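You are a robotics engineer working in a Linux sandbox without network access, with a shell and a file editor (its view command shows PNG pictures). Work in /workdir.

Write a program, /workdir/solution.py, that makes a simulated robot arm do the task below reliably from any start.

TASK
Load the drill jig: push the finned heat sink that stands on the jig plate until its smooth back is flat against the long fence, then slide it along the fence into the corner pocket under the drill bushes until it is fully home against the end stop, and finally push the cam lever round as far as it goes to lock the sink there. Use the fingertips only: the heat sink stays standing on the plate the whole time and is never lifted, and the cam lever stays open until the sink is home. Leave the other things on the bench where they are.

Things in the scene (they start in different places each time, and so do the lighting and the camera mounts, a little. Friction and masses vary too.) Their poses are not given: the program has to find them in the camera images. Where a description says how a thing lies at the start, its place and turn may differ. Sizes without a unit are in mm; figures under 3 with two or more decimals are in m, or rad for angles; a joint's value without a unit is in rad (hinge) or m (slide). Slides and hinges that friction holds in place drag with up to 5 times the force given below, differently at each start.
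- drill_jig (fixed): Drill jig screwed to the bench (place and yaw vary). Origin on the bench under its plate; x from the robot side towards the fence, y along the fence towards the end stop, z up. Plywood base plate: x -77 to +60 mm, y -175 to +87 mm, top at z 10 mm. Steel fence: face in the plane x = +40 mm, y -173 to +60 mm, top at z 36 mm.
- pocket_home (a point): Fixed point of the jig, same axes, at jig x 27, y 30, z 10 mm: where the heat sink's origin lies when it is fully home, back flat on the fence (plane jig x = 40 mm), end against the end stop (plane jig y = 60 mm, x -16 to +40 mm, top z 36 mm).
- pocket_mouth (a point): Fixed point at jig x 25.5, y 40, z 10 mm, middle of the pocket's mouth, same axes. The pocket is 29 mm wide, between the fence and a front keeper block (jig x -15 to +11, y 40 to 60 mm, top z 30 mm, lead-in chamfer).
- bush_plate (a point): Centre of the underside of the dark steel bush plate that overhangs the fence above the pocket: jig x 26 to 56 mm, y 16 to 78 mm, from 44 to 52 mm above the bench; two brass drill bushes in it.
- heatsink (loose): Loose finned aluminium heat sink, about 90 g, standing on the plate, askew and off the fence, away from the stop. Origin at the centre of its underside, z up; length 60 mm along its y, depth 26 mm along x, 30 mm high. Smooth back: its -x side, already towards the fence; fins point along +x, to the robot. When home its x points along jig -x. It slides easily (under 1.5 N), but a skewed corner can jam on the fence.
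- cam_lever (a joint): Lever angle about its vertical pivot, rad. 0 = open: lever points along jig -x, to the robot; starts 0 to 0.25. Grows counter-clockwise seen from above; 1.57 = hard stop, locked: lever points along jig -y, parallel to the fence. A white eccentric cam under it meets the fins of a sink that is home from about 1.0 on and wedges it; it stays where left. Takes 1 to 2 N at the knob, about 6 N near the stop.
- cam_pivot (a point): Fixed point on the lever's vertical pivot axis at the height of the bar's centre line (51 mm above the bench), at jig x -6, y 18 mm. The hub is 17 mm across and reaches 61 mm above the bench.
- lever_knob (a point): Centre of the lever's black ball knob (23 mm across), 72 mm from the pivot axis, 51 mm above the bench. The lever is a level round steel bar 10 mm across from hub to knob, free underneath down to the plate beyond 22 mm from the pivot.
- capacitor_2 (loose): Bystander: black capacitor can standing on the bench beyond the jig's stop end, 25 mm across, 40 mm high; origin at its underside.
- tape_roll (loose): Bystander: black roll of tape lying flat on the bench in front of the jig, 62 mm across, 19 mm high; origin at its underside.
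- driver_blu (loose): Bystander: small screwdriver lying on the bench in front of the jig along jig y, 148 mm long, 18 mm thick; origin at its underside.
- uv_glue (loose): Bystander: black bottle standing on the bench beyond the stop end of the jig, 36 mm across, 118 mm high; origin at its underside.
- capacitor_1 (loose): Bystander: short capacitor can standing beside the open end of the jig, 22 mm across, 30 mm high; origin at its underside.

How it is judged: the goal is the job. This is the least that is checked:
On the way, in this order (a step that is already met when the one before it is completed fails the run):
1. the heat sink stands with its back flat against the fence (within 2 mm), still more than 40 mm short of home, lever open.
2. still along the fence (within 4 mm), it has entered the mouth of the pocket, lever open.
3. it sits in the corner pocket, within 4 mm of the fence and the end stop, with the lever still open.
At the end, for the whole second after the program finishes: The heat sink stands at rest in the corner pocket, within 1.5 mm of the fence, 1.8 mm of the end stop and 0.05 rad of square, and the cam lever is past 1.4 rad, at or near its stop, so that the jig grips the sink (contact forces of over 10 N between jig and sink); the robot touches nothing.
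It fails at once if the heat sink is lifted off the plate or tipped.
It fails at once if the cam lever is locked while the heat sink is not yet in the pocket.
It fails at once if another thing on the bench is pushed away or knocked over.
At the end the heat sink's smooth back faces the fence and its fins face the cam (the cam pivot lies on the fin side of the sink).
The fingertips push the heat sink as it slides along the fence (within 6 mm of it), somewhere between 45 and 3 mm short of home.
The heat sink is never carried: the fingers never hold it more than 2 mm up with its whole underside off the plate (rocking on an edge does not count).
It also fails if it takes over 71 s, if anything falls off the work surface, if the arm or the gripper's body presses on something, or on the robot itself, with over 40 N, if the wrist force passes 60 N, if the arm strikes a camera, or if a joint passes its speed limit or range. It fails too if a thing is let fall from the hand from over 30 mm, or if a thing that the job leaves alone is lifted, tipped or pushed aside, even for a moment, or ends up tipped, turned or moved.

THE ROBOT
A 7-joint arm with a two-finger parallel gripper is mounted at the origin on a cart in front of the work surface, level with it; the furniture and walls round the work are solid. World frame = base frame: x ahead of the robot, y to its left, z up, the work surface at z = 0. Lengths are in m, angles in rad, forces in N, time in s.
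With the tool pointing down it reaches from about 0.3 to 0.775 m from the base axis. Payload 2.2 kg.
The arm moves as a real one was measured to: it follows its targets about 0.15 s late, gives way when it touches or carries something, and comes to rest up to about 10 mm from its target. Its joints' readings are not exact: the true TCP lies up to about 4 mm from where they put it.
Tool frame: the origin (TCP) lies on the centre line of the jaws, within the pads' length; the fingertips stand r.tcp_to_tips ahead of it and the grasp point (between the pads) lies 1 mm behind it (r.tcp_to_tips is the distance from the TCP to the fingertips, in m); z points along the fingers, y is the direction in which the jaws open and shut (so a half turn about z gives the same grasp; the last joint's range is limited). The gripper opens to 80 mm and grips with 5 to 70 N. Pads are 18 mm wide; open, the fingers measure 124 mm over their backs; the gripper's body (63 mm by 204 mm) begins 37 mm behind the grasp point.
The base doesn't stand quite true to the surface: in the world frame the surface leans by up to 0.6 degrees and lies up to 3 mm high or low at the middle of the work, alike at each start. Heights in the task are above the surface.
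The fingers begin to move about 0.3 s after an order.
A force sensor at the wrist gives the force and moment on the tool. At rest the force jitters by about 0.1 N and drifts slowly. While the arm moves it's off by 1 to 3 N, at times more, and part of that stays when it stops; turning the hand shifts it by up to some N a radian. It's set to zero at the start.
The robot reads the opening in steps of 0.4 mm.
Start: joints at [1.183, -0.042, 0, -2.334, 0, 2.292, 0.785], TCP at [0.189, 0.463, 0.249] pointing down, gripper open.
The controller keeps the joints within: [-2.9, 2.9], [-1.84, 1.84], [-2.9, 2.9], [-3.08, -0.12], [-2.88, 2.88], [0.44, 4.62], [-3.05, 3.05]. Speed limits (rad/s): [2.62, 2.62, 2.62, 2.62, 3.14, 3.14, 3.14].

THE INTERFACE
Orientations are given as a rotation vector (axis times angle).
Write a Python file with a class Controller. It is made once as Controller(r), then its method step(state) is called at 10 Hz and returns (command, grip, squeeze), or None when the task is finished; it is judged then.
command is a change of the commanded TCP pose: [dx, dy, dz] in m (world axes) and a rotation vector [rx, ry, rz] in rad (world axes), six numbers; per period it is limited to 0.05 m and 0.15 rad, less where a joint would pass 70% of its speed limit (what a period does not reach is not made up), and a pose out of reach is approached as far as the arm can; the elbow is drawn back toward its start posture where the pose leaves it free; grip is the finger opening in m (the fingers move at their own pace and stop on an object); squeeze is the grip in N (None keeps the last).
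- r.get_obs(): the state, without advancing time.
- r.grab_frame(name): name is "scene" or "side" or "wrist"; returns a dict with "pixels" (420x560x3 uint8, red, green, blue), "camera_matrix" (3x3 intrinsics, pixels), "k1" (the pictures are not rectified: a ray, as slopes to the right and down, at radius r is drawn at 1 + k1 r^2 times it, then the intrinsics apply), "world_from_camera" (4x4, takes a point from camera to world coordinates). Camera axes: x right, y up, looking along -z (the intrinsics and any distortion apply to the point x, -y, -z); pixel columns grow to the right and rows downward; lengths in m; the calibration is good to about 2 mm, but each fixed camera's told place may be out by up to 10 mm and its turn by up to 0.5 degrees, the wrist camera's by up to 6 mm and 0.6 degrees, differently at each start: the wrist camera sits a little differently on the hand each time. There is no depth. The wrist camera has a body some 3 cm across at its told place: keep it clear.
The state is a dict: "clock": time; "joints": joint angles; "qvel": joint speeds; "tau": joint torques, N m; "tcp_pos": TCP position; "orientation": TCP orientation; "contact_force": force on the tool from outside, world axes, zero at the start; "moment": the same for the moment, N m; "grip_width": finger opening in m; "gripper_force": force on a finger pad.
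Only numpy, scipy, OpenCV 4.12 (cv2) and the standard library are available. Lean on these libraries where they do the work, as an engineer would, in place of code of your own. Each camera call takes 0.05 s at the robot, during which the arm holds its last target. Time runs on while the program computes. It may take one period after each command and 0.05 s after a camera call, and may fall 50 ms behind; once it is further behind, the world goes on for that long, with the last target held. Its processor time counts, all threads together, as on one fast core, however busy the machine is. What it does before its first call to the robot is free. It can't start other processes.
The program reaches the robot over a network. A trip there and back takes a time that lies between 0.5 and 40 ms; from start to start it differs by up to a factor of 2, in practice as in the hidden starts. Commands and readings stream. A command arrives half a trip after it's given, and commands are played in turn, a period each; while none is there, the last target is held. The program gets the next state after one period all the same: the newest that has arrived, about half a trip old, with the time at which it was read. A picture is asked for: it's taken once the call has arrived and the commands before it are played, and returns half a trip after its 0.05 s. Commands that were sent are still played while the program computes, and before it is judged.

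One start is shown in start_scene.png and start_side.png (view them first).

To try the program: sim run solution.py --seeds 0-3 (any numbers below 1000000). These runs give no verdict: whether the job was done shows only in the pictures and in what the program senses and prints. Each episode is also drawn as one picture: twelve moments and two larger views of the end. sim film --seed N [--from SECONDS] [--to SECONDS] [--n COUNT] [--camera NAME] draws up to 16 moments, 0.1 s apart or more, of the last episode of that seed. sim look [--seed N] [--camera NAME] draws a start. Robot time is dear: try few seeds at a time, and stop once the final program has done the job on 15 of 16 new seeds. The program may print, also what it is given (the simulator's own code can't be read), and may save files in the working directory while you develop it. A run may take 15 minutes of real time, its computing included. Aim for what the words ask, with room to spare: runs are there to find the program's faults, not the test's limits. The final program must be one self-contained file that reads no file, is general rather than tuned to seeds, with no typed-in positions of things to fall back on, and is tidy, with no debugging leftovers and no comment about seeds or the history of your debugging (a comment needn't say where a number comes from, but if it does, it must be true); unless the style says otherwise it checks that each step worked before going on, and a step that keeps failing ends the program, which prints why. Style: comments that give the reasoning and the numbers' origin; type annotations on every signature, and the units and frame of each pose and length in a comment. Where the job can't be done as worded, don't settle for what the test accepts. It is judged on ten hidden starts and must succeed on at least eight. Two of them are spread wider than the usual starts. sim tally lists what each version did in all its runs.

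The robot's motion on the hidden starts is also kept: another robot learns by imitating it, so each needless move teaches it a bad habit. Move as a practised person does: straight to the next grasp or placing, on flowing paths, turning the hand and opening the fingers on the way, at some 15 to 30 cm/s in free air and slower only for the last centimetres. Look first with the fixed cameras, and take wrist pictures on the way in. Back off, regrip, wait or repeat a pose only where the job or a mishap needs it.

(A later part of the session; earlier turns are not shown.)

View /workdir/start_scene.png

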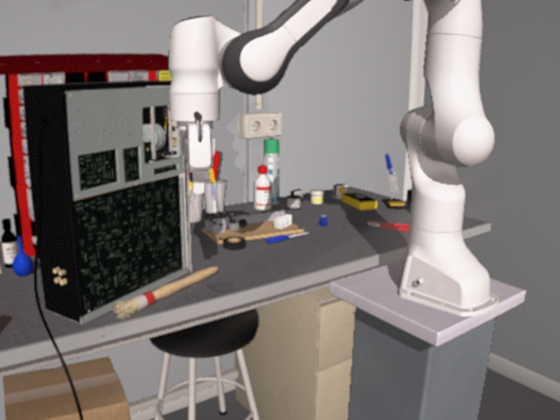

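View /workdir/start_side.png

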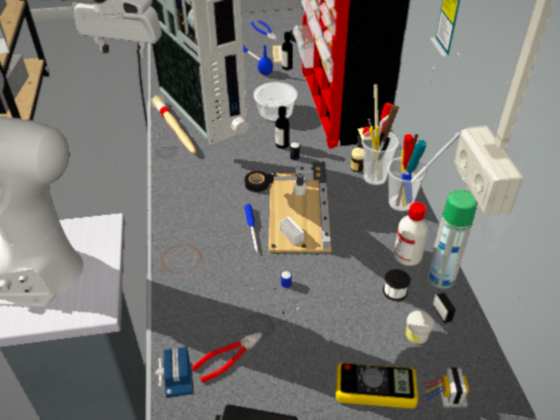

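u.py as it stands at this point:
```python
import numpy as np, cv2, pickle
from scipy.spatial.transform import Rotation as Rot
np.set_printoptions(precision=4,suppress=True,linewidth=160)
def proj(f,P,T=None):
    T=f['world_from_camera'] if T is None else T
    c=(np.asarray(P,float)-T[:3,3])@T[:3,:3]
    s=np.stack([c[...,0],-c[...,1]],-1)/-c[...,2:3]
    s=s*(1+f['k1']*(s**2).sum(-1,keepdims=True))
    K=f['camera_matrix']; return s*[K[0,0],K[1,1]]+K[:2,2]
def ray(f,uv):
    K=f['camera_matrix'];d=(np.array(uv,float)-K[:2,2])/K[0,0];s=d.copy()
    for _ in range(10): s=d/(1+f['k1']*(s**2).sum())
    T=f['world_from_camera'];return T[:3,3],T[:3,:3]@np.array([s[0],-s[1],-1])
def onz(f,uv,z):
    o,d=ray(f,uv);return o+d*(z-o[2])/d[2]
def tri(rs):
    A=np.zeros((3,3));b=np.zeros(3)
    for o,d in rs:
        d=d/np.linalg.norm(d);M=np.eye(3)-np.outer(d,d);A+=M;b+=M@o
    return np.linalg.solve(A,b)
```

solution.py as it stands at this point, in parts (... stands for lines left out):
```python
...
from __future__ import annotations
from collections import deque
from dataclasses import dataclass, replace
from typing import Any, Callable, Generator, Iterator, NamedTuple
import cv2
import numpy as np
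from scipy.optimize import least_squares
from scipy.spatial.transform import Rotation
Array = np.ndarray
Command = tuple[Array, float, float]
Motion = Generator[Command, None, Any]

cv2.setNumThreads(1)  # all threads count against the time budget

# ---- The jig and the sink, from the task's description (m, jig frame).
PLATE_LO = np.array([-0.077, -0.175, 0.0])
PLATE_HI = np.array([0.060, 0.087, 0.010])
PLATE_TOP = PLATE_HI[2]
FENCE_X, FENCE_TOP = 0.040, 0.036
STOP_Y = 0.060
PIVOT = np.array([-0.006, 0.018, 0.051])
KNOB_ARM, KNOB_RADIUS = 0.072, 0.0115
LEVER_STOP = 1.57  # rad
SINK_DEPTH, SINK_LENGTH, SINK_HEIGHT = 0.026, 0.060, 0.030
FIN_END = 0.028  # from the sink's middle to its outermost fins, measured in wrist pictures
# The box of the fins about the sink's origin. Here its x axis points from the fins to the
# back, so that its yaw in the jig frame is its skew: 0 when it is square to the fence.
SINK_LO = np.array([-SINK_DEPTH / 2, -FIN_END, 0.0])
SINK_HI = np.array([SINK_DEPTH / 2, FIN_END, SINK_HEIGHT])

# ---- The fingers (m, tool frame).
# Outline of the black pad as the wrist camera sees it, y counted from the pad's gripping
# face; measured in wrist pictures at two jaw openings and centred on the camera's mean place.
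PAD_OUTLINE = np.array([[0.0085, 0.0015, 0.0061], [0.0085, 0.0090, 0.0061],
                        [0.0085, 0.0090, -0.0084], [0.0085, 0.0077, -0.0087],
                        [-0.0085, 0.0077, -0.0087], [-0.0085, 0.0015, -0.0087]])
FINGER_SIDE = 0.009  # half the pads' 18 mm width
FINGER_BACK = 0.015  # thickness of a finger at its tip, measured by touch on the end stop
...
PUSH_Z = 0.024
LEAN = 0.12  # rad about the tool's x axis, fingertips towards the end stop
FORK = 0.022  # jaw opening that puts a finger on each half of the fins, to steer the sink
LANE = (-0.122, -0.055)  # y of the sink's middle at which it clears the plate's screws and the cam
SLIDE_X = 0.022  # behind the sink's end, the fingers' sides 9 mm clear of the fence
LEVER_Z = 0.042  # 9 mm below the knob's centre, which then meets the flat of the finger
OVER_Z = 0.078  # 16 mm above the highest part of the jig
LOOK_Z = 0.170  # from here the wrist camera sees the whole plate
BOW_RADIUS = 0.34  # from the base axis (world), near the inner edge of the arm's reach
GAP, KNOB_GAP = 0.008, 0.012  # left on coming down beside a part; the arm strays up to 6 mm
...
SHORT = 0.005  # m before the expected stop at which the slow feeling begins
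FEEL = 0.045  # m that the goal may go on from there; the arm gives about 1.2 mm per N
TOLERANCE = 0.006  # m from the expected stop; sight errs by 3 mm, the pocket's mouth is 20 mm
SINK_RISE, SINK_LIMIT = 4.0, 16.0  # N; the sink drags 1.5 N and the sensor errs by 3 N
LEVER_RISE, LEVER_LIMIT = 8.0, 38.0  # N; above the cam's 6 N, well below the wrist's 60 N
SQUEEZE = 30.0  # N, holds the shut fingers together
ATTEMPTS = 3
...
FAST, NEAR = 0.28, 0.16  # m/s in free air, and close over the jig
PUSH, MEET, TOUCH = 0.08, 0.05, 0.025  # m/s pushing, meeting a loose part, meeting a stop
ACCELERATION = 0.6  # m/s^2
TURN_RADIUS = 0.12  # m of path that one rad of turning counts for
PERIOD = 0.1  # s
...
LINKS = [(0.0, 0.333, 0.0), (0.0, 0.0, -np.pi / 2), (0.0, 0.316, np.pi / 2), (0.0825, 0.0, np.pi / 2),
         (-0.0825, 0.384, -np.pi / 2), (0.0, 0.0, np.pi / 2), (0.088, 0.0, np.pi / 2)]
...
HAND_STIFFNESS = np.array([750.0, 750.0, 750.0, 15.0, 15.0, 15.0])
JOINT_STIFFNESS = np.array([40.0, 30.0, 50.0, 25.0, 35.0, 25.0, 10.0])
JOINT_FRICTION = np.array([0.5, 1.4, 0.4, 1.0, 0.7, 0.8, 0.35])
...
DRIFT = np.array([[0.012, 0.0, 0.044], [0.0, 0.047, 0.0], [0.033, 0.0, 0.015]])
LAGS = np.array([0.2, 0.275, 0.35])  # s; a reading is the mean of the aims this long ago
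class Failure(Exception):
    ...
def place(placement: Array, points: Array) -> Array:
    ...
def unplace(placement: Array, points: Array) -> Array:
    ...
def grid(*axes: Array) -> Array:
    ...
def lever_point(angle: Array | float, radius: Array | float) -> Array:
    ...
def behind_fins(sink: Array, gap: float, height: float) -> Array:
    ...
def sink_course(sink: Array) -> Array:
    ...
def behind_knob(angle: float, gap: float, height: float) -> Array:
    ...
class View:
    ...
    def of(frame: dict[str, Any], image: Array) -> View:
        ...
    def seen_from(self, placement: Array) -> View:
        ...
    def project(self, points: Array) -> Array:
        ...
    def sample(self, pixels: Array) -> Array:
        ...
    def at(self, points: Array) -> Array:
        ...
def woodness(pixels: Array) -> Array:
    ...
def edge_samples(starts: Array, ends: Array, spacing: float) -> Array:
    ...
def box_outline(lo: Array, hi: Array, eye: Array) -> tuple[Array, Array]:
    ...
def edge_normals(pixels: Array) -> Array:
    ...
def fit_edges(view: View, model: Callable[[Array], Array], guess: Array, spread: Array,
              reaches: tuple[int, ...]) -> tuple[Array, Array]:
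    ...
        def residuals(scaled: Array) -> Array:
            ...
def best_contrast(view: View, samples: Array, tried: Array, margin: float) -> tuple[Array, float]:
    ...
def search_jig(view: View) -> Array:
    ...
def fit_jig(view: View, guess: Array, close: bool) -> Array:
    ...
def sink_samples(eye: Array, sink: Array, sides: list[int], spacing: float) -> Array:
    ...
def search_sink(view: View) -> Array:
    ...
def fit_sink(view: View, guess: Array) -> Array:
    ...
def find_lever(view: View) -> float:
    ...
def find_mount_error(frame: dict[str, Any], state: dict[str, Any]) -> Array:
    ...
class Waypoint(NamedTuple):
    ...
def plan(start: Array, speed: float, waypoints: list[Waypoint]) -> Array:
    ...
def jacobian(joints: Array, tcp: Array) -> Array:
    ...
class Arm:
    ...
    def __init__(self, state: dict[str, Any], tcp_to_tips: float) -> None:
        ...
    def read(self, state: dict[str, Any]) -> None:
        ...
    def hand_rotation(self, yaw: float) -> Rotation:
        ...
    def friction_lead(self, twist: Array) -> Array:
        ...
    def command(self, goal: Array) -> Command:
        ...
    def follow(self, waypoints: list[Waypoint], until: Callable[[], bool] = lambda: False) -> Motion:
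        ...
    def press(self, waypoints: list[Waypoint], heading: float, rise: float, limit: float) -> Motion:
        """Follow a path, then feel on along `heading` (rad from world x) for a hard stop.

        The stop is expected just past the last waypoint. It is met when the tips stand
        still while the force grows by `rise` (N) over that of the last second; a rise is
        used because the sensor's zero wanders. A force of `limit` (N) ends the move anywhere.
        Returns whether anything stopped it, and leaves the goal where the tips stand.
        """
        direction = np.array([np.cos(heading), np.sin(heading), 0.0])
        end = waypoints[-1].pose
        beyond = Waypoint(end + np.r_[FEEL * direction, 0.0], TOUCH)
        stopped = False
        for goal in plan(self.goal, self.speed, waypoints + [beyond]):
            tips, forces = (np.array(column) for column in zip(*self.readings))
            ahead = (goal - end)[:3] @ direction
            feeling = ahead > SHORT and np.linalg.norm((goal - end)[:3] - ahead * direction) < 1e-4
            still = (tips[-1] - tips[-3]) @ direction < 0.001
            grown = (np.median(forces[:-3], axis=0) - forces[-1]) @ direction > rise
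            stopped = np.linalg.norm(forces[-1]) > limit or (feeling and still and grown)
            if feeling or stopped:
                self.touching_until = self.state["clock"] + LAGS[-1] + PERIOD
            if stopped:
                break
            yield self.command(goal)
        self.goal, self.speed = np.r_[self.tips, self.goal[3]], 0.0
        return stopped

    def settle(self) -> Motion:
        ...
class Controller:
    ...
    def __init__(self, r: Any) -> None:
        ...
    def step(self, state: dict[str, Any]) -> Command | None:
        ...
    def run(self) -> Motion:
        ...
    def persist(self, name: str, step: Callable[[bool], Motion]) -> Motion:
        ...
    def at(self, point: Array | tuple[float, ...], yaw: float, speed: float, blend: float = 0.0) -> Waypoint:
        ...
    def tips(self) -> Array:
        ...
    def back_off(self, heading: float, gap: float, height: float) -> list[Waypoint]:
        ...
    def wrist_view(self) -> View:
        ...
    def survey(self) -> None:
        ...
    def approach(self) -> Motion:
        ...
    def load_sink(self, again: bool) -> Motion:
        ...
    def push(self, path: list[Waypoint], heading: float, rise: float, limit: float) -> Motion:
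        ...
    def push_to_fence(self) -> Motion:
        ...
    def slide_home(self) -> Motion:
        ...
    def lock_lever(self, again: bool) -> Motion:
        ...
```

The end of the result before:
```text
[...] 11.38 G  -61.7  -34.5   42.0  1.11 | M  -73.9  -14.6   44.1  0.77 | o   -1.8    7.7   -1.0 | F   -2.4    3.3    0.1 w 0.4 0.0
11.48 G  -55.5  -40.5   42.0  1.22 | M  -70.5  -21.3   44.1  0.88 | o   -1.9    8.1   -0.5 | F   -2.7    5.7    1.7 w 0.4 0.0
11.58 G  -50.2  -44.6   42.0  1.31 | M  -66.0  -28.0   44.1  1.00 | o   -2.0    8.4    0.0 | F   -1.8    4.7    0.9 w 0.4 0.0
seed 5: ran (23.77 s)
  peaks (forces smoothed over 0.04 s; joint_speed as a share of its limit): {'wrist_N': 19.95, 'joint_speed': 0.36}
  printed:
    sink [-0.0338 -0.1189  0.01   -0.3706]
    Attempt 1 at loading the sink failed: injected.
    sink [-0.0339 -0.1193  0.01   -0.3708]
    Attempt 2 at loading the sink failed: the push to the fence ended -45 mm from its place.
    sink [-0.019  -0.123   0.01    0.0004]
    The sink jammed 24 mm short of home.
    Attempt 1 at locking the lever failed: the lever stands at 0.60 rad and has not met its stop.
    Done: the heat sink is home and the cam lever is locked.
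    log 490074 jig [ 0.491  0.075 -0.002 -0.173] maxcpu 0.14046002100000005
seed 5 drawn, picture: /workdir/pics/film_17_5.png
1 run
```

```bash
cd /workdir; python3 - <<'E'
s=open('solution.py').read()
s=s.replace('''        stopped = False
        for goal''','''        released = self.touching_until  # s; the previous push's force takes till then to go
        stopped = False
        for goal''')
s=s.replace('''            stopped = np.linalg.norm(forces[-1]) > limit or (feeling and still and grown)
''','''            overload = self.state["clock"] > released and np.linalg.norm(forces[-1]) > limit
            stopped = overload or (feeling and still and grown)
''')
s=s.replace('''
# ---- The fingers''','''
# ---- The fingers''').replace("PLATE_TOP = PLATE_HI[2]","PLATE_TOP = float(PLATE_HI[2])")
open('solution.py','w').write(s)
E
cat solution.py; awk 'length>110' solution.py
```

```text
"""Load the drill jig: sink to the fence, along it into the pocket, then lock the cam.

The side camera finds the jig and the sink roughly; a wrist picture on the way in finds
them to a millimetre or two; every push then ends by touch, and the place where it ends
tells whether it worked.

Lengths are in m, angles in rad, forces in N, times in s. Frames: world (robot base),
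tool (TCP), and jig (origin under the plate, x to the fence, y to the end stop, z up).
A "placement" is [x, y, z, yaw] of one upright frame in another.
"""
from __future__ import annotations

from collections import deque
from dataclasses import dataclass, replace
from typing import Any, Callable, Generator, Iterator, NamedTuple

import cv2
import numpy as np
from scipy.optimize import least_squares
from scipy.spatial.transform import Rotation

Array = np.ndarray
Command = tuple[Array, float, float]
Motion = Generator[Command, None, Any]

cv2.setNumThreads(1)  # all threads count against the time budget

# ---- The jig and the sink, from the task's description (m, jig frame).
PLATE_LO = np.array([-0.077, -0.175, 0.0])
PLATE_HI = np.array([0.060, 0.087, 0.010])
PLATE_TOP = float(PLATE_HI[2])
FENCE_X, FENCE_TOP = 0.040, 0.036
STOP_Y = 0.060
PIVOT = np.array([-0.006, 0.018, 0.051])
KNOB_ARM, KNOB_RADIUS = 0.072, 0.0115
LEVER_STOP = 1.57  # rad
SINK_DEPTH, SINK_LENGTH, SINK_HEIGHT = 0.026, 0.060, 0.030
FIN_END = 0.028  # from the sink's middle to its outermost fins, measured in wrist pictures
# The box of the fins about the sink's origin. Here its x axis points from the fins to the
# back, so that its yaw in the jig frame is its skew: 0 when it is square to the fence.
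SINK_LO = np.array([-SINK_DEPTH / 2, -FIN_END, 0.0])
SINK_HI = np.array([SINK_DEPTH / 2, FIN_END, SINK_HEIGHT])

# ---- The fingers (m, tool frame).
# Outline of the black pad as the wrist camera sees it, y counted from the pad's gripping
# face; measured in wrist pictures at two jaw openings and centred on the camera's mean place.
PAD_OUTLINE = np.array([[0.0085, 0.0015, 0.0061], [0.0085, 0.0090, 0.0061],
                        [0.0085, 0.0090, -0.0084], [0.0085, 0.0077, -0.0087],
                        [-0.0085, 0.0077, -0.0087], [-0.0085, 0.0015, -0.0087]])
FINGER_SIDE = 0.009  # half the pads' 18 mm width
FINGER_BACK = 0.015  # thickness of a finger at its tip, measured by touch on the end stop

# ---- Where the fingertips go (m, jig frame) and how the hand is held.
# The gripper's body is only 46 mm above the fingertips and overhangs the 62 mm high knob.
# Tips at 24 mm clear that by 8 mm, the lean lifts that end of the body by another 10 mm,
# and the tips still meet the sink below its half height, so that it does not tip.
PUSH_Z = 0.024
LEAN = 0.12  # rad about the tool's x axis, fingertips towards the end stop
FORK = 0.022  # jaw opening that puts a finger on each half of the fins, to steer the sink
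LANE = (-0.122, -0.055)  # y of the sink's middle at which it clears the plate's screws and the cam
SLIDE_X = 0.022  # behind the sink's end, the fingers' sides 9 mm clear of the fence
LEVER_Z = 0.042  # 9 mm below the knob's centre, which then meets the flat of the finger
OVER_Z = 0.078  # 16 mm above the highest part of the jig
LOOK_Z = 0.170  # from here the wrist camera sees the whole plate
BOW_RADIUS = 0.34  # from the base axis (world), near the inner edge of the arm's reach
GAP, KNOB_GAP = 0.008, 0.012  # left on coming down beside a part; the arm strays up to 6 mm

# ---- Feeling for a hard stop.
SHORT = 0.005  # m before the expected stop at which the slow feeling begins
FEEL = 0.045  # m that the goal may go on from there; the arm gives about 1.2 mm per N
TOLERANCE = 0.006  # m from the expected stop; sight errs by 3 mm, the pocket's mouth is 20 mm
SINK_RISE, SINK_LIMIT = 4.0, 16.0  # N; the sink drags 1.5 N and the sensor errs by 3 N
LEVER_RISE, LEVER_LIMIT = 8.0, 38.0  # N; above the cam's 6 N, well below the wrist's 60 N
SQUEEZE = 30.0  # N, holds the shut fingers together
ATTEMPTS = 3

# ---- Pace.
FAST, NEAR = 0.28, 0.16  # m/s in free air, and close over the jig
PUSH, MEET, TOUCH = 0.08, 0.05, 0.025  # m/s pushing, meeting a loose part, meeting a stop
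ACCELERATION = 0.6  # m/s^2
TURN_RADIUS = 0.12  # m of path that one rad of turning counts for
PERIOD = 0.1  # s

# ---- The arm.
# Modified Denavit-Hartenberg a (m), d (m), alpha (rad) of a Franka arm; checked against
# the TCP that the robot reports.
LINKS = [(0.0, 0.333, 0.0), (0.0, 0.0, -np.pi / 2), (0.0, 0.316, np.pi / 2), (0.0825, 0.0, np.pi / 2),
         (-0.0825, 0.384, -np.pi / 2), (0.0, 0.0, np.pi / 2), (0.088, 0.0, np.pi / 2)]
# A model of springs at the hand (N/m, N m/rad) and at the joints (N m/rad). The springs are
# assumed; the friction (N m) and the lags were chosen to match logged moves of this arm.
HAND_STIFFNESS = np.array([750.0, 750.0, 750.0, 15.0, 15.0, 15.0])
JOINT_STIFFNESS = np.array([40.0, 30.0, 50.0, 25.0, 35.0, 25.0, 10.0])
JOINT_FRICTION = np.array([0.5, 1.4, 0.4, 1.0, 0.7, 0.8, 0.35])
# What is then left over (m) per m/s of speed, in outward, sideways and upward axes; fitted
# to logged moves. Left alone, the tips would rise 4 mm in the push and might rock the sink.
DRIFT = np.array([[0.012, 0.0, 0.044], [0.0, 0.047, 0.0], [0.033, 0.0, 0.015]])
LAGS = np.array([0.2, 0.275, 0.35])  # s; a reading is the mean of the aims this long ago


class Failure(Exception):
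    """A step did not work; the message says why."""


# ======================================================================== geometry
def place(placement: Array, points: Array) -> Array:
    """Points (m, ... x 3) of a frame, in the frame in which `placement` (... x 4) is given."""
    c, s = np.cos(placement[..., 3]), np.sin(placement[..., 3])
    x, y, z = np.moveaxis(np.asarray(points, float), -1, 0)
    return np.stack([placement[..., 0] + c * x - s * y, placement[..., 1] + s * x + c * y,
                     placement[..., 2] + z], axis=-1)


def unplace(placement: Array, points: Array) -> Array:
    """The inverse of `place`."""
    return place(np.array([0.0, 0.0, 0.0, -placement[3]]), points - placement[:3])


def grid(*axes: Array) -> Array:
    """Every combination of the values on the axes, one to a row."""
    return np.stack(np.meshgrid(*axes, indexing="ij"), axis=-1).reshape(-1, len(axes))


def lever_point(angle: Array | float, radius: Array | float) -> Array:
    """Point of the lever's centre line (m, jig frame), `radius` from the pivot."""
    x, y = -radius * np.cos(angle), -radius * np.sin(angle)
    return PIVOT + np.stack([x, y, np.zeros_like(x)], axis=-1)


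def behind_fins(sink: Array, gap: float, height: float) -> Array:
    """Fingertip position (m, jig frame) `gap` from the fins of a sink placed on the jig."""
    return place(sink, [-SINK_DEPTH / 2 - FINGER_SIDE - gap, 0.0, height - sink[2]])


def sink_course(sink: Array) -> Array:
    """Placements (jig frame) through which to push a sink till it is square, SHORT of the fence.

    The sink drives like a cart, on an arc and then straight. On a radius over half its
    length, its leading corner cannot reach the fence, and jam, before it is square.
    """
    x, y, z, skew = sink
    room = max(FENCE_X - SINK_DEPTH / 2 - SHORT - x, 0.001)
    radius = np.copysign(min(0.7 * SINK_LENGTH, 0.9 * room / (abs(np.sin(skew)) + 1e-6)), skew)
    angles = np.linspace(skew, 0.0, 2 + int(abs(skew) / 0.1))[1:]
    course = np.c_[x + radius * (np.sin(skew) - np.sin(angles)),
                   y + radius * (np.cos(angles) - np.cos(skew)), np.full_like(angles, z), angles]
    course = np.vstack([course, np.r_[x + room, course[-1, 1:]]])
    # The pads' friction easily takes it sideways by 1 in 4, which brings it into the lane.
    sideways = np.clip(np.clip(course[-1, 1], *LANE) - course[-1, 1], -room / 4, room / 4)
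    course[:, 1] += sideways * (course[:, 0] - x) / room
    return course


def behind_knob(angle: float, gap: float, height: float) -> Array:
    """Fingertip position (m, jig frame) `gap` behind the knob of a lever at `angle`."""
    knob = np.r_[lever_point(angle, KNOB_ARM)[:2], 0.0, angle]
    return place(knob, [0.0, KNOB_RADIUS + FINGER_BACK + gap, height])


# ========================================================================== vision
@dataclass(frozen=True)
class View:
    """A one-channel picture and the camera that took it, posed in some frame."""
    image: Array
    intrinsics: Array  # pixels
    k1: float
    axes: Array  # columns: the camera's x, y, z in that frame
    eye: Array  # m, in that frame

    @staticmethod
    def of(frame: dict[str, Any], image: Array) -> View:
        """A grabbed frame's camera, as told, in the world frame."""
        pose = frame["world_from_camera"]
        return View(image, frame["camera_matrix"], frame["k1"], pose[:3, :3], pose[:3, 3])

    def seen_from(self, placement: Array) -> View:
        """The same view, posed in the frame that stands at `placement`."""
        back = Rotation.from_euler("z", -placement[3]).as_matrix()
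        return replace(self, axes=back @ self.axes, eye=unplace(placement, self.eye))

    def project(self, points: Array) -> Array:
        """Pixels (column, row) of points (m, ... x 3)."""
        local = (points - self.eye) @ self.axes
        slope = local[..., :2] * [1.0, -1.0] / -local[..., 2:]
        slope *= 1.0 + self.k1 * (slope[..., :1] ** 2 + slope[..., 1:] ** 2)
        return slope * np.diag(self.intrinsics)[:2] + self.intrinsics[:2, 2]

    def sample(self, pixels: Array) -> Array:
        """Image values at pixels (rows x columns x 2); NaN outside the picture."""
        return cv2.remap(self.image, pixels.astype(np.float32), None, cv2.INTER_LINEAR,
                         borderMode=cv2.BORDER_CONSTANT, borderValue=np.nan)

    def at(self, points: Array) -> Array:
        """Image values at points (m, rows x columns x 3)."""
        return self.sample(self.project(points))


def woodness(pixels: Array) -> Array:
    """About 1 on plywood, 0 on metal and bench. Being a colour ratio, it ignores shadows."""
    red, green, blue = cv2.split(cv2.GaussianBlur(pixels.astype(np.float32), (3, 3), 0.6))
    yellow = ((red + green) / 2 - blue) / ((red + green) / 2 + 15.0)
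    # Most of any picture is grey, so a low quantile is the tint of the light.
    tint = np.quantile(yellow[::8, ::8], 0.25)
    return np.clip((yellow - np.float32(tint)) / np.float32(0.28), 0.0, 1.3)


def edge_samples(starts: Array, ends: Array, spacing: float) -> Array:
    """Samples along straight edges, as N x 2 x 3: a point and one 1 mm further on (m)."""
    samples = []
    for start, end in zip(starts, ends):
        length = np.linalg.norm(end - start)
        points = np.linspace(start, end, max(int(length / spacing), 1) + 2)[1:-1]
        samples.append(np.stack([points, points + (end - start) / length * 0.001], axis=1))
    return np.concatenate(samples)


def box_outline(lo: Array, hi: Array, eye: Array) -> tuple[Array, Array]:
    """Starts and ends (m) of the level edges of a box's silhouette, seen from `eye` above.

    They run counter-clockwise: the -y, +x, +y and -x sides. A side that faces the eye
    ends at its foot, a hidden one at its top.
    """
    corners = np.array([[lo[0], lo[1]], [hi[0], lo[1]], [hi[0], hi[1]], [lo[0], hi[1]]])
    facing = [eye[1] < lo[1], eye[0] > hi[0], eye[1] > hi[1], eye[0] < lo[0]]
    heights = np.where(facing, lo[2], hi[2])
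    return np.c_[corners, heights], np.c_[np.roll(corners, -1, axis=0), heights]


def edge_normals(pixels: Array) -> Array:
    """Unit normals to the left, as one looks at the picture, of projected edge samples."""
    along = pixels[..., 1, :] - pixels[..., 0, :]
    along /= np.linalg.norm(along, axis=-1, keepdims=True)
    return along[..., ::-1] * [1.0, -1.0]


def fit_edges(view: View, model: Callable[[Array], Array], guess: Array, spread: Array,
              reaches: tuple[int, ...]) -> tuple[Array, Array]:
    """Fit a model's edges to steps in the image, which is higher on each edge's left.

    `model` maps parameters to edge samples, and `spread` is how far each parameter may be
    from `guess`. Each pass looks `reach` pixels to either side of the edges. Returns the
    parameters and, for each sample, whether an edge was found within a pixel or so of it.
    """
    params = guess
    for reach in reaches:
        pixels = view.project(model(params))
        normals = edge_normals(pixels)
        offsets = np.arange(-reach - 1, reach + 1.25, 0.5)
        profiles = view.sample(pixels[:, :1] + offsets[:, None] * normals[:, None])
        steps = np.nan_to_num(profiles[:, 4:] - profiles[:, :-4])
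        # Of two like steps the nearer is taken.
        best = np.argmax(steps * (1 - 0.3 * (offsets[2:-2] / reach) ** 2), axis=1)
        found = steps[np.arange(len(best)), best] > 0.2
        targets = pixels[:, 0] + offsets[2:-2][best, None] * normals

        def residuals(scaled: Array) -> Array:
            miss = view.project(model(guess + scaled * spread)[:, 0]) - targets
            return np.r_[found * np.sum(miss * normals, axis=1), 0.5 * scaled]

        fit = least_squares(residuals, (params - guess) / spread, loss="cauchy",
                            f_scale=max(reach / 4, 0.7), max_nfev=6)
        params = guess + fit.x * spread
    return params, found & (np.abs(fit.fun[:len(found)]) < 1.3)


def best_contrast(view: View, samples: Array, tried: Array, margin: float) -> tuple[Array, float]:
    """The placement among `tried` that best has plywood `margin` (m) to the left of level
    edge samples and none as far to their right, and its score."""
    left = np.cross([0.0, 0.0, 1.0], samples[:, 1] - samples[:, 0]) * margin / 0.001
    wood, other = (view.at(place(tried[:, None], samples[:, 0] + side)) for side in (left, -left))
    scores = np.nan_to_num(wood - 1.5 * other).mean(axis=1)
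    return tried[scores.argmax()], float(scores.max())


def search_jig(view: View) -> Array:
    """Rough placement of the jig in the world: the best patch of plywood of its size."""
    cell = 0.005
    xs, ys = np.arange(0.15, 0.92, cell), np.arange(-0.45, 0.45, cell)  # the arm's reach
    bench = grid(xs, ys, [PLATE_TOP]).reshape(len(xs), len(ys), 3)
    wood = np.minimum(np.nan_to_num(view.at(bench)), np.float32(0.7))
    span = np.arange(-28, 29) * cell
    patch = grid(span, span, [0.0]).reshape(len(span), len(span), 3)
    corner = np.array([FENCE_X, PIVOT[1], 0.0])  # of the plate's open part
    middle, half = (corner + PLATE_LO) / 2, (corner - PLATE_LO) / 2
    best, jig = -np.inf, np.zeros(4)
    for yaw in np.arange(-0.9, 0.91, 0.06):  # the fence is on the side away from the robot
        local = unplace(np.array([0.0, 0.0, 0.0, yaw]), patch)
        outside = np.maximum(np.abs(local[..., 0]) - half[0], -local[..., 1] - half[1])
        # Plywood counts for the patch and, in a 20 mm band round it, against. The stop end is
        # left out: there the lever hides the plate and would pass for its edge.
< truncated lines 290-473 >
...f read(self, state: dict[str, Any]) -> None:
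        """Take in a new state."""
        self.state = state
        self.rotation = Rotation.from_rotvec(state["orientation"])
        self.tips = state["tcp_pos"] + self.rotation.apply(self.tips_in_tool)  # m, world
        self.readings.append((self.tips, state["contact_force"]))

    def hand_rotation(self, yaw: float) -> Rotation:
        """Tool orientation (world): fingers down, at the present lean, tool x at `yaw`."""
        return Rotation.from_euler("xz", [np.pi + self.lean, yaw])

    def friction_lead(self, twist: Array) -> Array:
        """Shift (m) and turn (rad), world axes, to lead a period's move of `twist` by."""
        jac = jacobian(self.state["joints"], self.tips)
        # Friction turns over as a joint runs back some 3 mrad, so that the lead does not chatter.
        self.drag = np.clip(self.drag + np.linalg.pinv(jac) @ twist / 0.003, -1.0, 1.0)
        stiffness = jac.T @ np.diag(HAND_STIFFNESS) @ jac + np.diag(JOINT_STIFFNESS)
        lead = jac @ np.linalg.solve(stiffness, JOINT_FRICTION * self.drag)
        polar = Rotation.from_euler("z", np.arctan2(self.tips[1], self.tips[0])).as_matrix()
        lead[:3] -= polar @ DRIFT @ polar.T @ twist[:3] / PERIOD
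        return lead

    def command(self, goal: Array) -> Command:
        """One period's command towards a pose as in Waypoint.pose."""
        now = self.state["clock"]
        if now > self.touching_until:
            times, *axes = np.transpose(self.aims)
            expected = [np.interp(now - LAGS, times, axis).mean() for axis in axes]
            self.offset = np.clip(0.6 * self.offset + 0.4 * (self.tips - expected), -0.015, 0.015)
        before = self.hand_rotation(self.goal[3])
        self.lean = min(self.lean + LEAN / 15, LEAN)
        rotation = self.hand_rotation(goal[3])
        shift = goal[:3] - self.goal[:3]
        lead = self.friction_lead(np.r_[shift, (rotation * before.inv()).as_rotvec()])
        self.goal, self.speed = goal, float(np.linalg.norm(shift)) / PERIOD
        aim = goal[:3] - self.offset
        self.aims.append(np.r_[now, aim])
        rotation = Rotation.from_rotvec(lead[3:]) * rotation
        position = aim + lead[:3] - rotation.apply(self.tips_in_tool)
        turn = (rotation * self.sent_rotation.inv()).as_rotvec()
        # What exceeds a period's limits would be lost, so it is kept for the next period.
        turn *= min(1.0, 0.145 / (np.linalg.norm(turn) + 1e-9))
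        move = position - self.sent_position
        move *= min(1.0, 0.048 / (np.linalg.norm(move) + 1e-9))
        self.sent_position = self.sent_position + move
        self.sent_rotation = Rotation.from_rotvec(turn) * self.sent_rotation
        return np.r_[move, turn], self.grip, SQUEEZE

    def follow(self, waypoints: list[Waypoint], until: Callable[[], bool] = lambda: False) -> Motion:
        """Follow a path through free air, carrying on at the present speed."""
        for goal in plan(self.goal, self.speed, waypoints):
            if until():
                return
            yield self.command(goal)

    def press(self, waypoints: list[Waypoint], heading: float, rise: float, limit: float) -> Motion:
        """Follow a path, then feel on along `heading` (rad from world x) for a hard stop.

        The stop is expected just past the last waypoint. It is met when the tips stand
        still while the force grows by `rise` (N) over that of the last second; a rise is
        used because the sensor's zero wanders. A force of `limit` (N) ends the move anywhere.
        Returns whether anything stopped it, and leaves the goal where the tips stand.
        """
        direction = np.array([np.cos(heading), np.sin(heading), 0.0])
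        end = waypoints[-1].pose
        beyond = Waypoint(end + np.r_[FEEL * direction, 0.0], TOUCH)
        released = self.touching_until  # s; the previous push's force takes till then to go
        stopped = False
        for goal in plan(self.goal, self.speed, waypoints + [beyond]):
            tips, forces = (np.array(column) for column in zip(*self.readings))
            ahead = (goal - end)[:3] @ direction
            feeling = ahead > SHORT and np.linalg.norm((goal - end)[:3] - ahead * direction) < 1e-4
            still = (tips[-1] - tips[-3]) @ direction < 0.001
            grown = (np.median(forces[:-3], axis=0) - forces[-1]) @ direction > rise
            overload = self.state["clock"] > released and np.linalg.norm(forces[-1]) > limit
            stopped = overload or (feeling and still and grown)
            if feeling or stopped:
                self.touching_until = self.state["clock"] + LAGS[-1] + PERIOD
            if stopped:
                break
            yield self.command(goal)
        self.goal, self.speed = np.r_[self.tips, self.goal[3]], 0.0
        return stopped

    def settle(self) -> Motion:
        """Let the arm catch up with its goal."""
        for _ in range(3):
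            yield self.command(self.goal)


# ========================================================================= the job
class Controller:
    """Runs the job as a generator that yields one command per period."""

    def __init__(self, r: Any) -> None:
        self.robot = r
        self.arm: Arm | None = None
        self.job: Iterator[Command] = self.run()
        self.mount_error = np.zeros(3)  # m, tool frame
        self.jig = np.zeros(4)  # placement in the world
        self.sink = np.zeros(4)  # placement in the jig frame
        self.lever = 0.0  # rad
        self.pushing = 0.0  # rad from jig x: direction of the latest push

    def step(self, state: dict[str, Any]) -> Command | None:
        """The next command, or None when the job is over."""
        if self.arm is None:
            self.arm = Arm(state, self.robot.tcp_to_tips)
        self.arm.read(state)
        return next(self.job, None)

    def run(self) -> Motion:
        """The whole job."""
        try:
            yield from self.approach()
            yield from self.persist("loading the sink", self.load_sink)
            yield from self.persist("locking the lever", self.lock_lever)
            print("Done: the heat sink is home and the cam lever is locked.")
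        except Failure as failure:
            print(f"Stopped: {failure}.")
            yield from self.arm.settle()

    def persist(self, name: str, step: Callable[[bool], Motion]) -> Motion:
        """Try a step until it works, telling it whether it is being tried again."""
        for attempt in range(ATTEMPTS):
            try:
                return (yield from step(attempt > 0))
            except Failure as failure:
                print(f"Attempt {attempt + 1} at {name} failed: {failure}.")
        raise Failure(f"{name} failed {ATTEMPTS} times")

    # ---- places, all in the jig frame
    def at(self, point: Array | tuple[float, ...], yaw: float, speed: float, blend: float = 0.0) -> Waypoint:
        """A waypoint from a fingertip position (m) and a hand yaw (rad) in the jig frame."""
        return Waypoint(np.r_[place(self.jig, point), self.jig[3] + yaw], speed, blend)

    def tips(self) -> Array:
        """Measured midpoint of the fingertips (m, jig frame)."""
        return unplace(self.jig, self.arm.tips)

    def back_off(self, heading: float, gap: float, height: float) -> list[Waypoint]:
        """Path out of a push along `heading` (rad, jig): back by `gap`, up to `height` (m).

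        Going back first keeps the pads from lifting what they were pressing on.
        """
        yaw = self.arm.goal[3] - self.jig[3]
        back = self.tips() - gap * np.array([np.cos(heading), np.sin(heading), 0.0])
        return [self.at(back, yaw, PUSH, 0.6 * gap), self.at((*back[:2], height), yaw, NEAR, 0.025)]

    # ---- looking
    def wrist_view(self) -> View:
        """Take a wrist picture: its plywood, seen from the camera's true place in the world."""
        frame = self.robot.grab_frame("wrist")
        view = View.of(frame, woodness(frame["pixels"]))
        return replace(view, eye=view.eye + self.arm.rotation.apply(self.mount_error))

    def survey(self) -> None:
        """Measure jig, sink and lever in a wrist picture taken from about LOOK_Z."""
        view = self.wrist_view()
        self.jig = fit_jig(view, self.jig, close=True)
        view = view.seen_from(self.jig)
        self.sink = fit_sink(view, search_sink(view))
        self.lever = find_lever(view)
        if self.lever > 0.5:
            raise Failure(f"the lever is not open but at {self.lever:.2f} rad")

    def approach(self) -> Motion:
        """Find jig and sink with the side camera and swing over, up to where the hand dives."""
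        arm = self.arm
        side = self.robot.grab_frame("side")
        view = View.of(side, woodness(side["pixels"]))
        self.jig = fit_jig(view, search_jig(view), close=False)
        self.sink = search_sink(view.seen_from(self.jig))
        # The wide open fingers of the start give the longest baseline.
        self.mount_error = find_mount_error(self.robot.grab_frame("wrist"), arm.state)
        arm.grip = FORK
        skew, down = self.sink[3], behind_fins(self.sink, GAP, OVER_Z)
        # To get the whole plate in the picture the path passes nearer its middle (y = -40 mm),
        # and further up still if the turned hand puts the stop end at the picture's top.
        look_y = (down[1] - 0.040) / 2 + 0.04 * max(skew, 0.0)
        above = self.at((max(down[0], -0.060), look_y, LOOK_Z), skew, FAST, 0.06)
        # Bowing towards the base keeps the wide hand away from tall things beside the start.
        bow = (arm.goal + above.pose) / 2
        bow[:2] *= BOW_RADIUS / np.linalg.norm(bow[:2])
        bow[2] = arm.goal[2]
        # The arm, being late, is at the look height when its goal is 25 mm below it.
        yield from arm.follow([Waypoint(bow, FAST, 0.2), above, self.at(down, skew, NEAR)],
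                              until=lambda: arm.goal[2] < above.pose[2] - 0.025)

    # ---- the sink
    def load_sink(self, again: bool) -> Motion:
        """Measure the sink and push it home; after a mishap, go up for a fresh look first."""
        if again:
            rise = self.back_off(self.pushing, GAP, OVER_Z) if self.tips()[2] < OVER_Z else []
            yield from self.arm.follow(rise + [self.at((-0.050, -0.050, LOOK_Z), 0.0, FAST)])
            self.arm.grip = FORK
            yield from self.arm.settle()
        self.survey()
        yield from self.push_to_fence()
        yield from self.slide_home()

    def push(self, path: list[Waypoint], heading: float, rise: float, limit: float) -> Motion:
        """`Arm.press` with the heading (rad) in the jig frame."""
        self.pushing = heading
        return (yield from self.arm.press(path, self.jig[3] + heading, rise, limit))

    def push_to_fence(self) -> Motion:
        """Push on the fins with both fingers, steering the sink square before it lands."""
        skew, course = self.sink[3], sink_course(self.sink)
        path = [self.at(behind_fins(self.sink, GAP, OVER_Z), skew, NEAR, 0.02),
                self.at(behind_fins(self.sink, GAP, PUSH_Z), skew, 0.10, 0.006),
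                self.at(behind_fins(self.sink, 0.0, PUSH_Z), skew, MEET)]
        path += [self.at(behind_fins(sink, 0.0, PUSH_Z), sink[3], PUSH, 0.003) for sink in course]
        self.sink = course[-1] + [SHORT, 0.0, 0.0, 0.0]
        stopped = yield from self.push(path, 0.0, SINK_RISE, SINK_LIMIT)
        error = self.tips() - behind_fins(self.sink, 0.0, PUSH_Z)
        if not stopped or abs(error[0]) > TOLERANCE:
            raise Failure(f"the push to the fence ended {error[0] * 1000:+.0f} mm from its place")

    def slide_home(self) -> Motion:
        """Go round the sink's near end and push it along the fence to the end stop."""
        x, y, _ = self.tips()
        clear_x = x - 0.010  # a finger that brushed the fins would drag the sink along
        rear_y = self.sink[1] - SINK_LENGTH / 2 - FINGER_BACK
        home_y = STOP_Y - SINK_LENGTH / 2 - FIN_END - FINGER_BACK
        self.arm.grip = 0.0
        # Pushing on the fin side of the middle turns the sink's nose to the fence, and
        # edging 2 mm over on the way keeps its tail there too.
        line_x = SLIDE_X
        path = [self.at((clear_x, y, PUSH_Z), 0.0, PUSH, 0.006),
                self.at((clear_x, rear_y - GAP, PUSH_Z), 0.0, NEAR, 0.010),
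                self.at((line_x - 0.002, rear_y - GAP, PUSH_Z), 0.0, PUSH, 0.006),
                self.at((line_x - 0.002, rear_y + 0.003, PUSH_Z), 0.0, MEET),
                self.at((line_x, home_y - 0.025, PUSH_Z), 0.0, PUSH)]  # the pocket's mouth
        for _ in range(ATTEMPTS):
            path.append(self.at((SLIDE_X, home_y - SHORT, PUSH_Z), 0.0, MEET))
            stopped = yield from self.push(path, np.pi / 2, SINK_RISE, SINK_LIMIT)
            x, y, _ = self.tips()
            if not stopped or y > home_y + TOLERANCE or abs(x - SLIDE_X) > 0.010:
                raise Failure("the fingers lost the sink on the way along the fence")
            if y > home_y - TOLERANCE:
                return
            # Jammed: let go, and push from further out on the fins to turn the nose back in.
            print(f"The sink jammed {(home_y - y) * 1000:.0f} mm short of home.")
            line_x -= 0.003
            path = [self.at((x, y - GAP, PUSH_Z), 0.0, PUSH, 0.002),
                    self.at((line_x, y - GAP, PUSH_Z), 0.0, MEET, 0.002),
                    self.at((line_x, y, PUSH_Z), 0.0, MEET)]
        raise Failure("the sink keeps jamming")

    # ---- the lever
    def lock_lever(self, again: bool) -> Motion:
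        """Hop over the lever, sweep its knob round to the stop, let go and check it."""
        start = min(self.lever, LEVER_STOP - 0.2)
        path = [] if again else self.back_off(np.pi / 2, GAP, OVER_Z)
        # The knob gives the most leverage; the hand turns with it to keep a flat face on it.
        path += [self.at(behind_knob(start, KNOB_GAP, OVER_Z), start, FAST, 0.020),
                 self.at(behind_knob(start, KNOB_GAP, LEVER_Z), start, NEAR, 0.006),
                 self.at(behind_knob(start, 0.0, LEVER_Z), start, MEET)]
        path += [self.at(behind_knob(angle, 0.0, LEVER_Z), angle, NEAR if angle < 1.3 else PUSH, 0.004)
                 for angle in np.linspace(start, LEVER_STOP - 0.15, 12)[1:]]
        path.append(self.at(behind_knob(LEVER_STOP, SHORT, LEVER_Z), LEVER_STOP, PUSH))
        stopped = yield from self.push(path, LEVER_STOP - np.pi / 2, LEVER_RISE, LEVER_LIMIT)
        heading = self.arm.goal[3] - self.jig[3] - np.pi / 2
        yield from self.arm.follow(self.back_off(heading, 0.018, OVER_Z))
        yield from self.arm.settle()
        self.lever = find_lever(self.wrist_view().seen_from(self.jig))
        if not stopped or self.lever < LEVER_STOP - 0.1:  # a picture gives the angle to 0.05 rad
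            raise Failure(f"the lever stands at {self.lever:.2f} rad and has not met its stop")
```

```bash
cd /workdir; cat > t6.py <<'E'
from u import *
st,fr=pickle.load(open('d/s0.pkl','rb'));f=fr['side']
im=cv2.resize(f['pixels'][80:380,330:530,::-1],None,fx=4,fy=4,interpolation=cv2.INTER_CUBIC)
st,fr=pickle.load(open('d/s1.pkl','rb'));g=fr['side']
im2=cv2.resize(g['pixels'][80:380,330:530,::-1],None,fx=4,fy=4,interpolation=cv2.INTER_CUBIC)
C=[(.765,-.078,.028,.115),(.765,-.078,.013,.14),(.812,-.15,.026,.22),(.708,-.16,.025,.04),(.72,-.275,.024,.05),(.79,.09,.03,.11),(.765,.19,.027,.12),(.728,.235,.016,.055)]
a=np.linspace(0,6.29,30)
for I,F in((im,f),(im2,g)):
  for x,y,r,h in C:
    for z in(0,h): cv2.polylines(I,[((proj(F,np.c_[x+r*np.cos(a),y+r*np.sin(a),z+0*a])-[330,80]+.5)*4).astype('i4')],False,(0,255,255) if z else (0,0,255))
cv2.imwrite('m.png',np.hstack([im,im2]))
E
python3 t6.py
```

View /workdir/m.png

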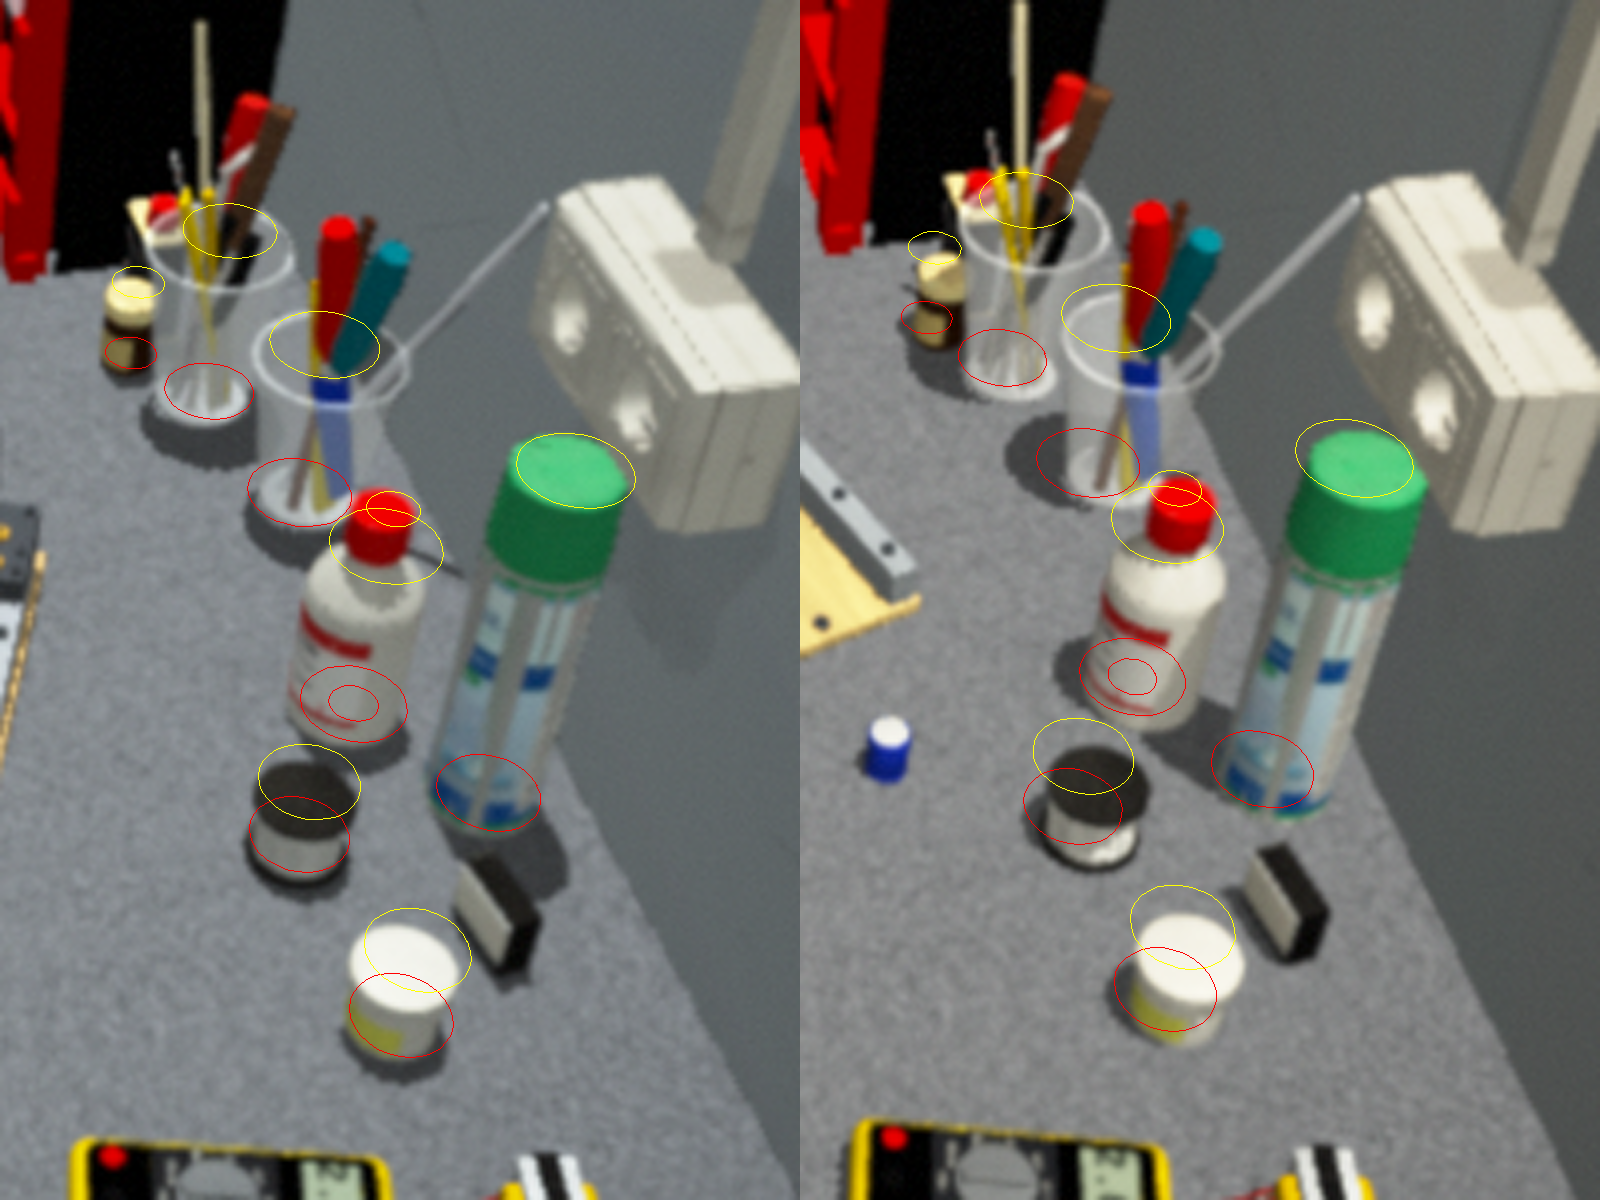

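```bash
cd /workdir; cat > mc.py <<'E'
from u import *; import solution as S
C=[(.767,-.083,.030,.092),(.767,-.083,.024,.107),(.767,-.083,.016,.14),(.815,-.155,.028,.22),(.712,-.167,.026,.035),(.724,-.283,.026,.04),(.797,.08,.04,.11),(.768,.18,.037,.115),(.73,.225,.016,.055)]
def clr(P):
    return min(np.hypot(np.maximum(np.hypot(P[:,0]-x,P[:,1]-y)-r,0),np.maximum(P[:,2]-h,0)).min() for x,y,r,h in C)
rng=np.random.default_rng(0)
body=S.grid([-.0315,.0315],np.linspace(-.102,.102,9),[-.046])
for w in(1,1.3):
 for name,f in(('old',lambda y:(0,.12)),('.25',lambda y:(.25,.16)),('.3',lambda y:(.3,.16)),('var',lambda y:(np.interp(y,[-.11,-.03],[.45,.25]),.16))):
  d=[];b=[]
  for i in range(600):
    j=np.array([.55,.06,0,0])+w*rng.uniform(-1,1,4)*[.062,.1,0,.4];sy=np.clip(rng.uniform(-.135,-.06),-.122,0)
    P=[];B=[]
    for y in np.linspace(sy-.056,-.013,14):
        ph,la=f(y);R=Rot.from_euler('x',la)*Rot.from_euler('y',-ph)*Rot.from_euler('x',np.pi)
        P.append(R.apply([.083,.0225,-.091])+[.022,y,.025]);B.append(R.apply(body)+[.022,y,.025])
    d.append(clr(S.place(j,np.array(P)))-.018);b.append(clr(S.place(j,np.vstack(B))))
  d=np.array(d);b=np.array(b);print(w,name,'cam hit %.3f  <5mm %.3f'%((d<0).mean(),(d<.005).mean()),'body <3mm %.3f'%(b<.003).mean())
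E
python3 mc.py
```

```text
1 old cam hit 0.052  <5mm 0.067 body <3mm 0.003
1 .25 cam hit 0.005  <5mm 0.010 body <3mm 0.000
1 .3 cam hit 0.003  <5mm 0.005 body <3mm 0.000
1 var cam hit 0.002  <5mm 0.003 body <3mm 0.000
1.3 old cam hit 0.103  <5mm 0.127 body <3mm 0.038
1.3 .25 cam hit 0.043  <5mm 0.048 body <3mm 0.007
1.3 .3 cam hit 0.025  <5mm 0.028 body <3mm 0.017
1.3 var cam hit 0.012  <5mm 0.012 body <3mm 0.018
```

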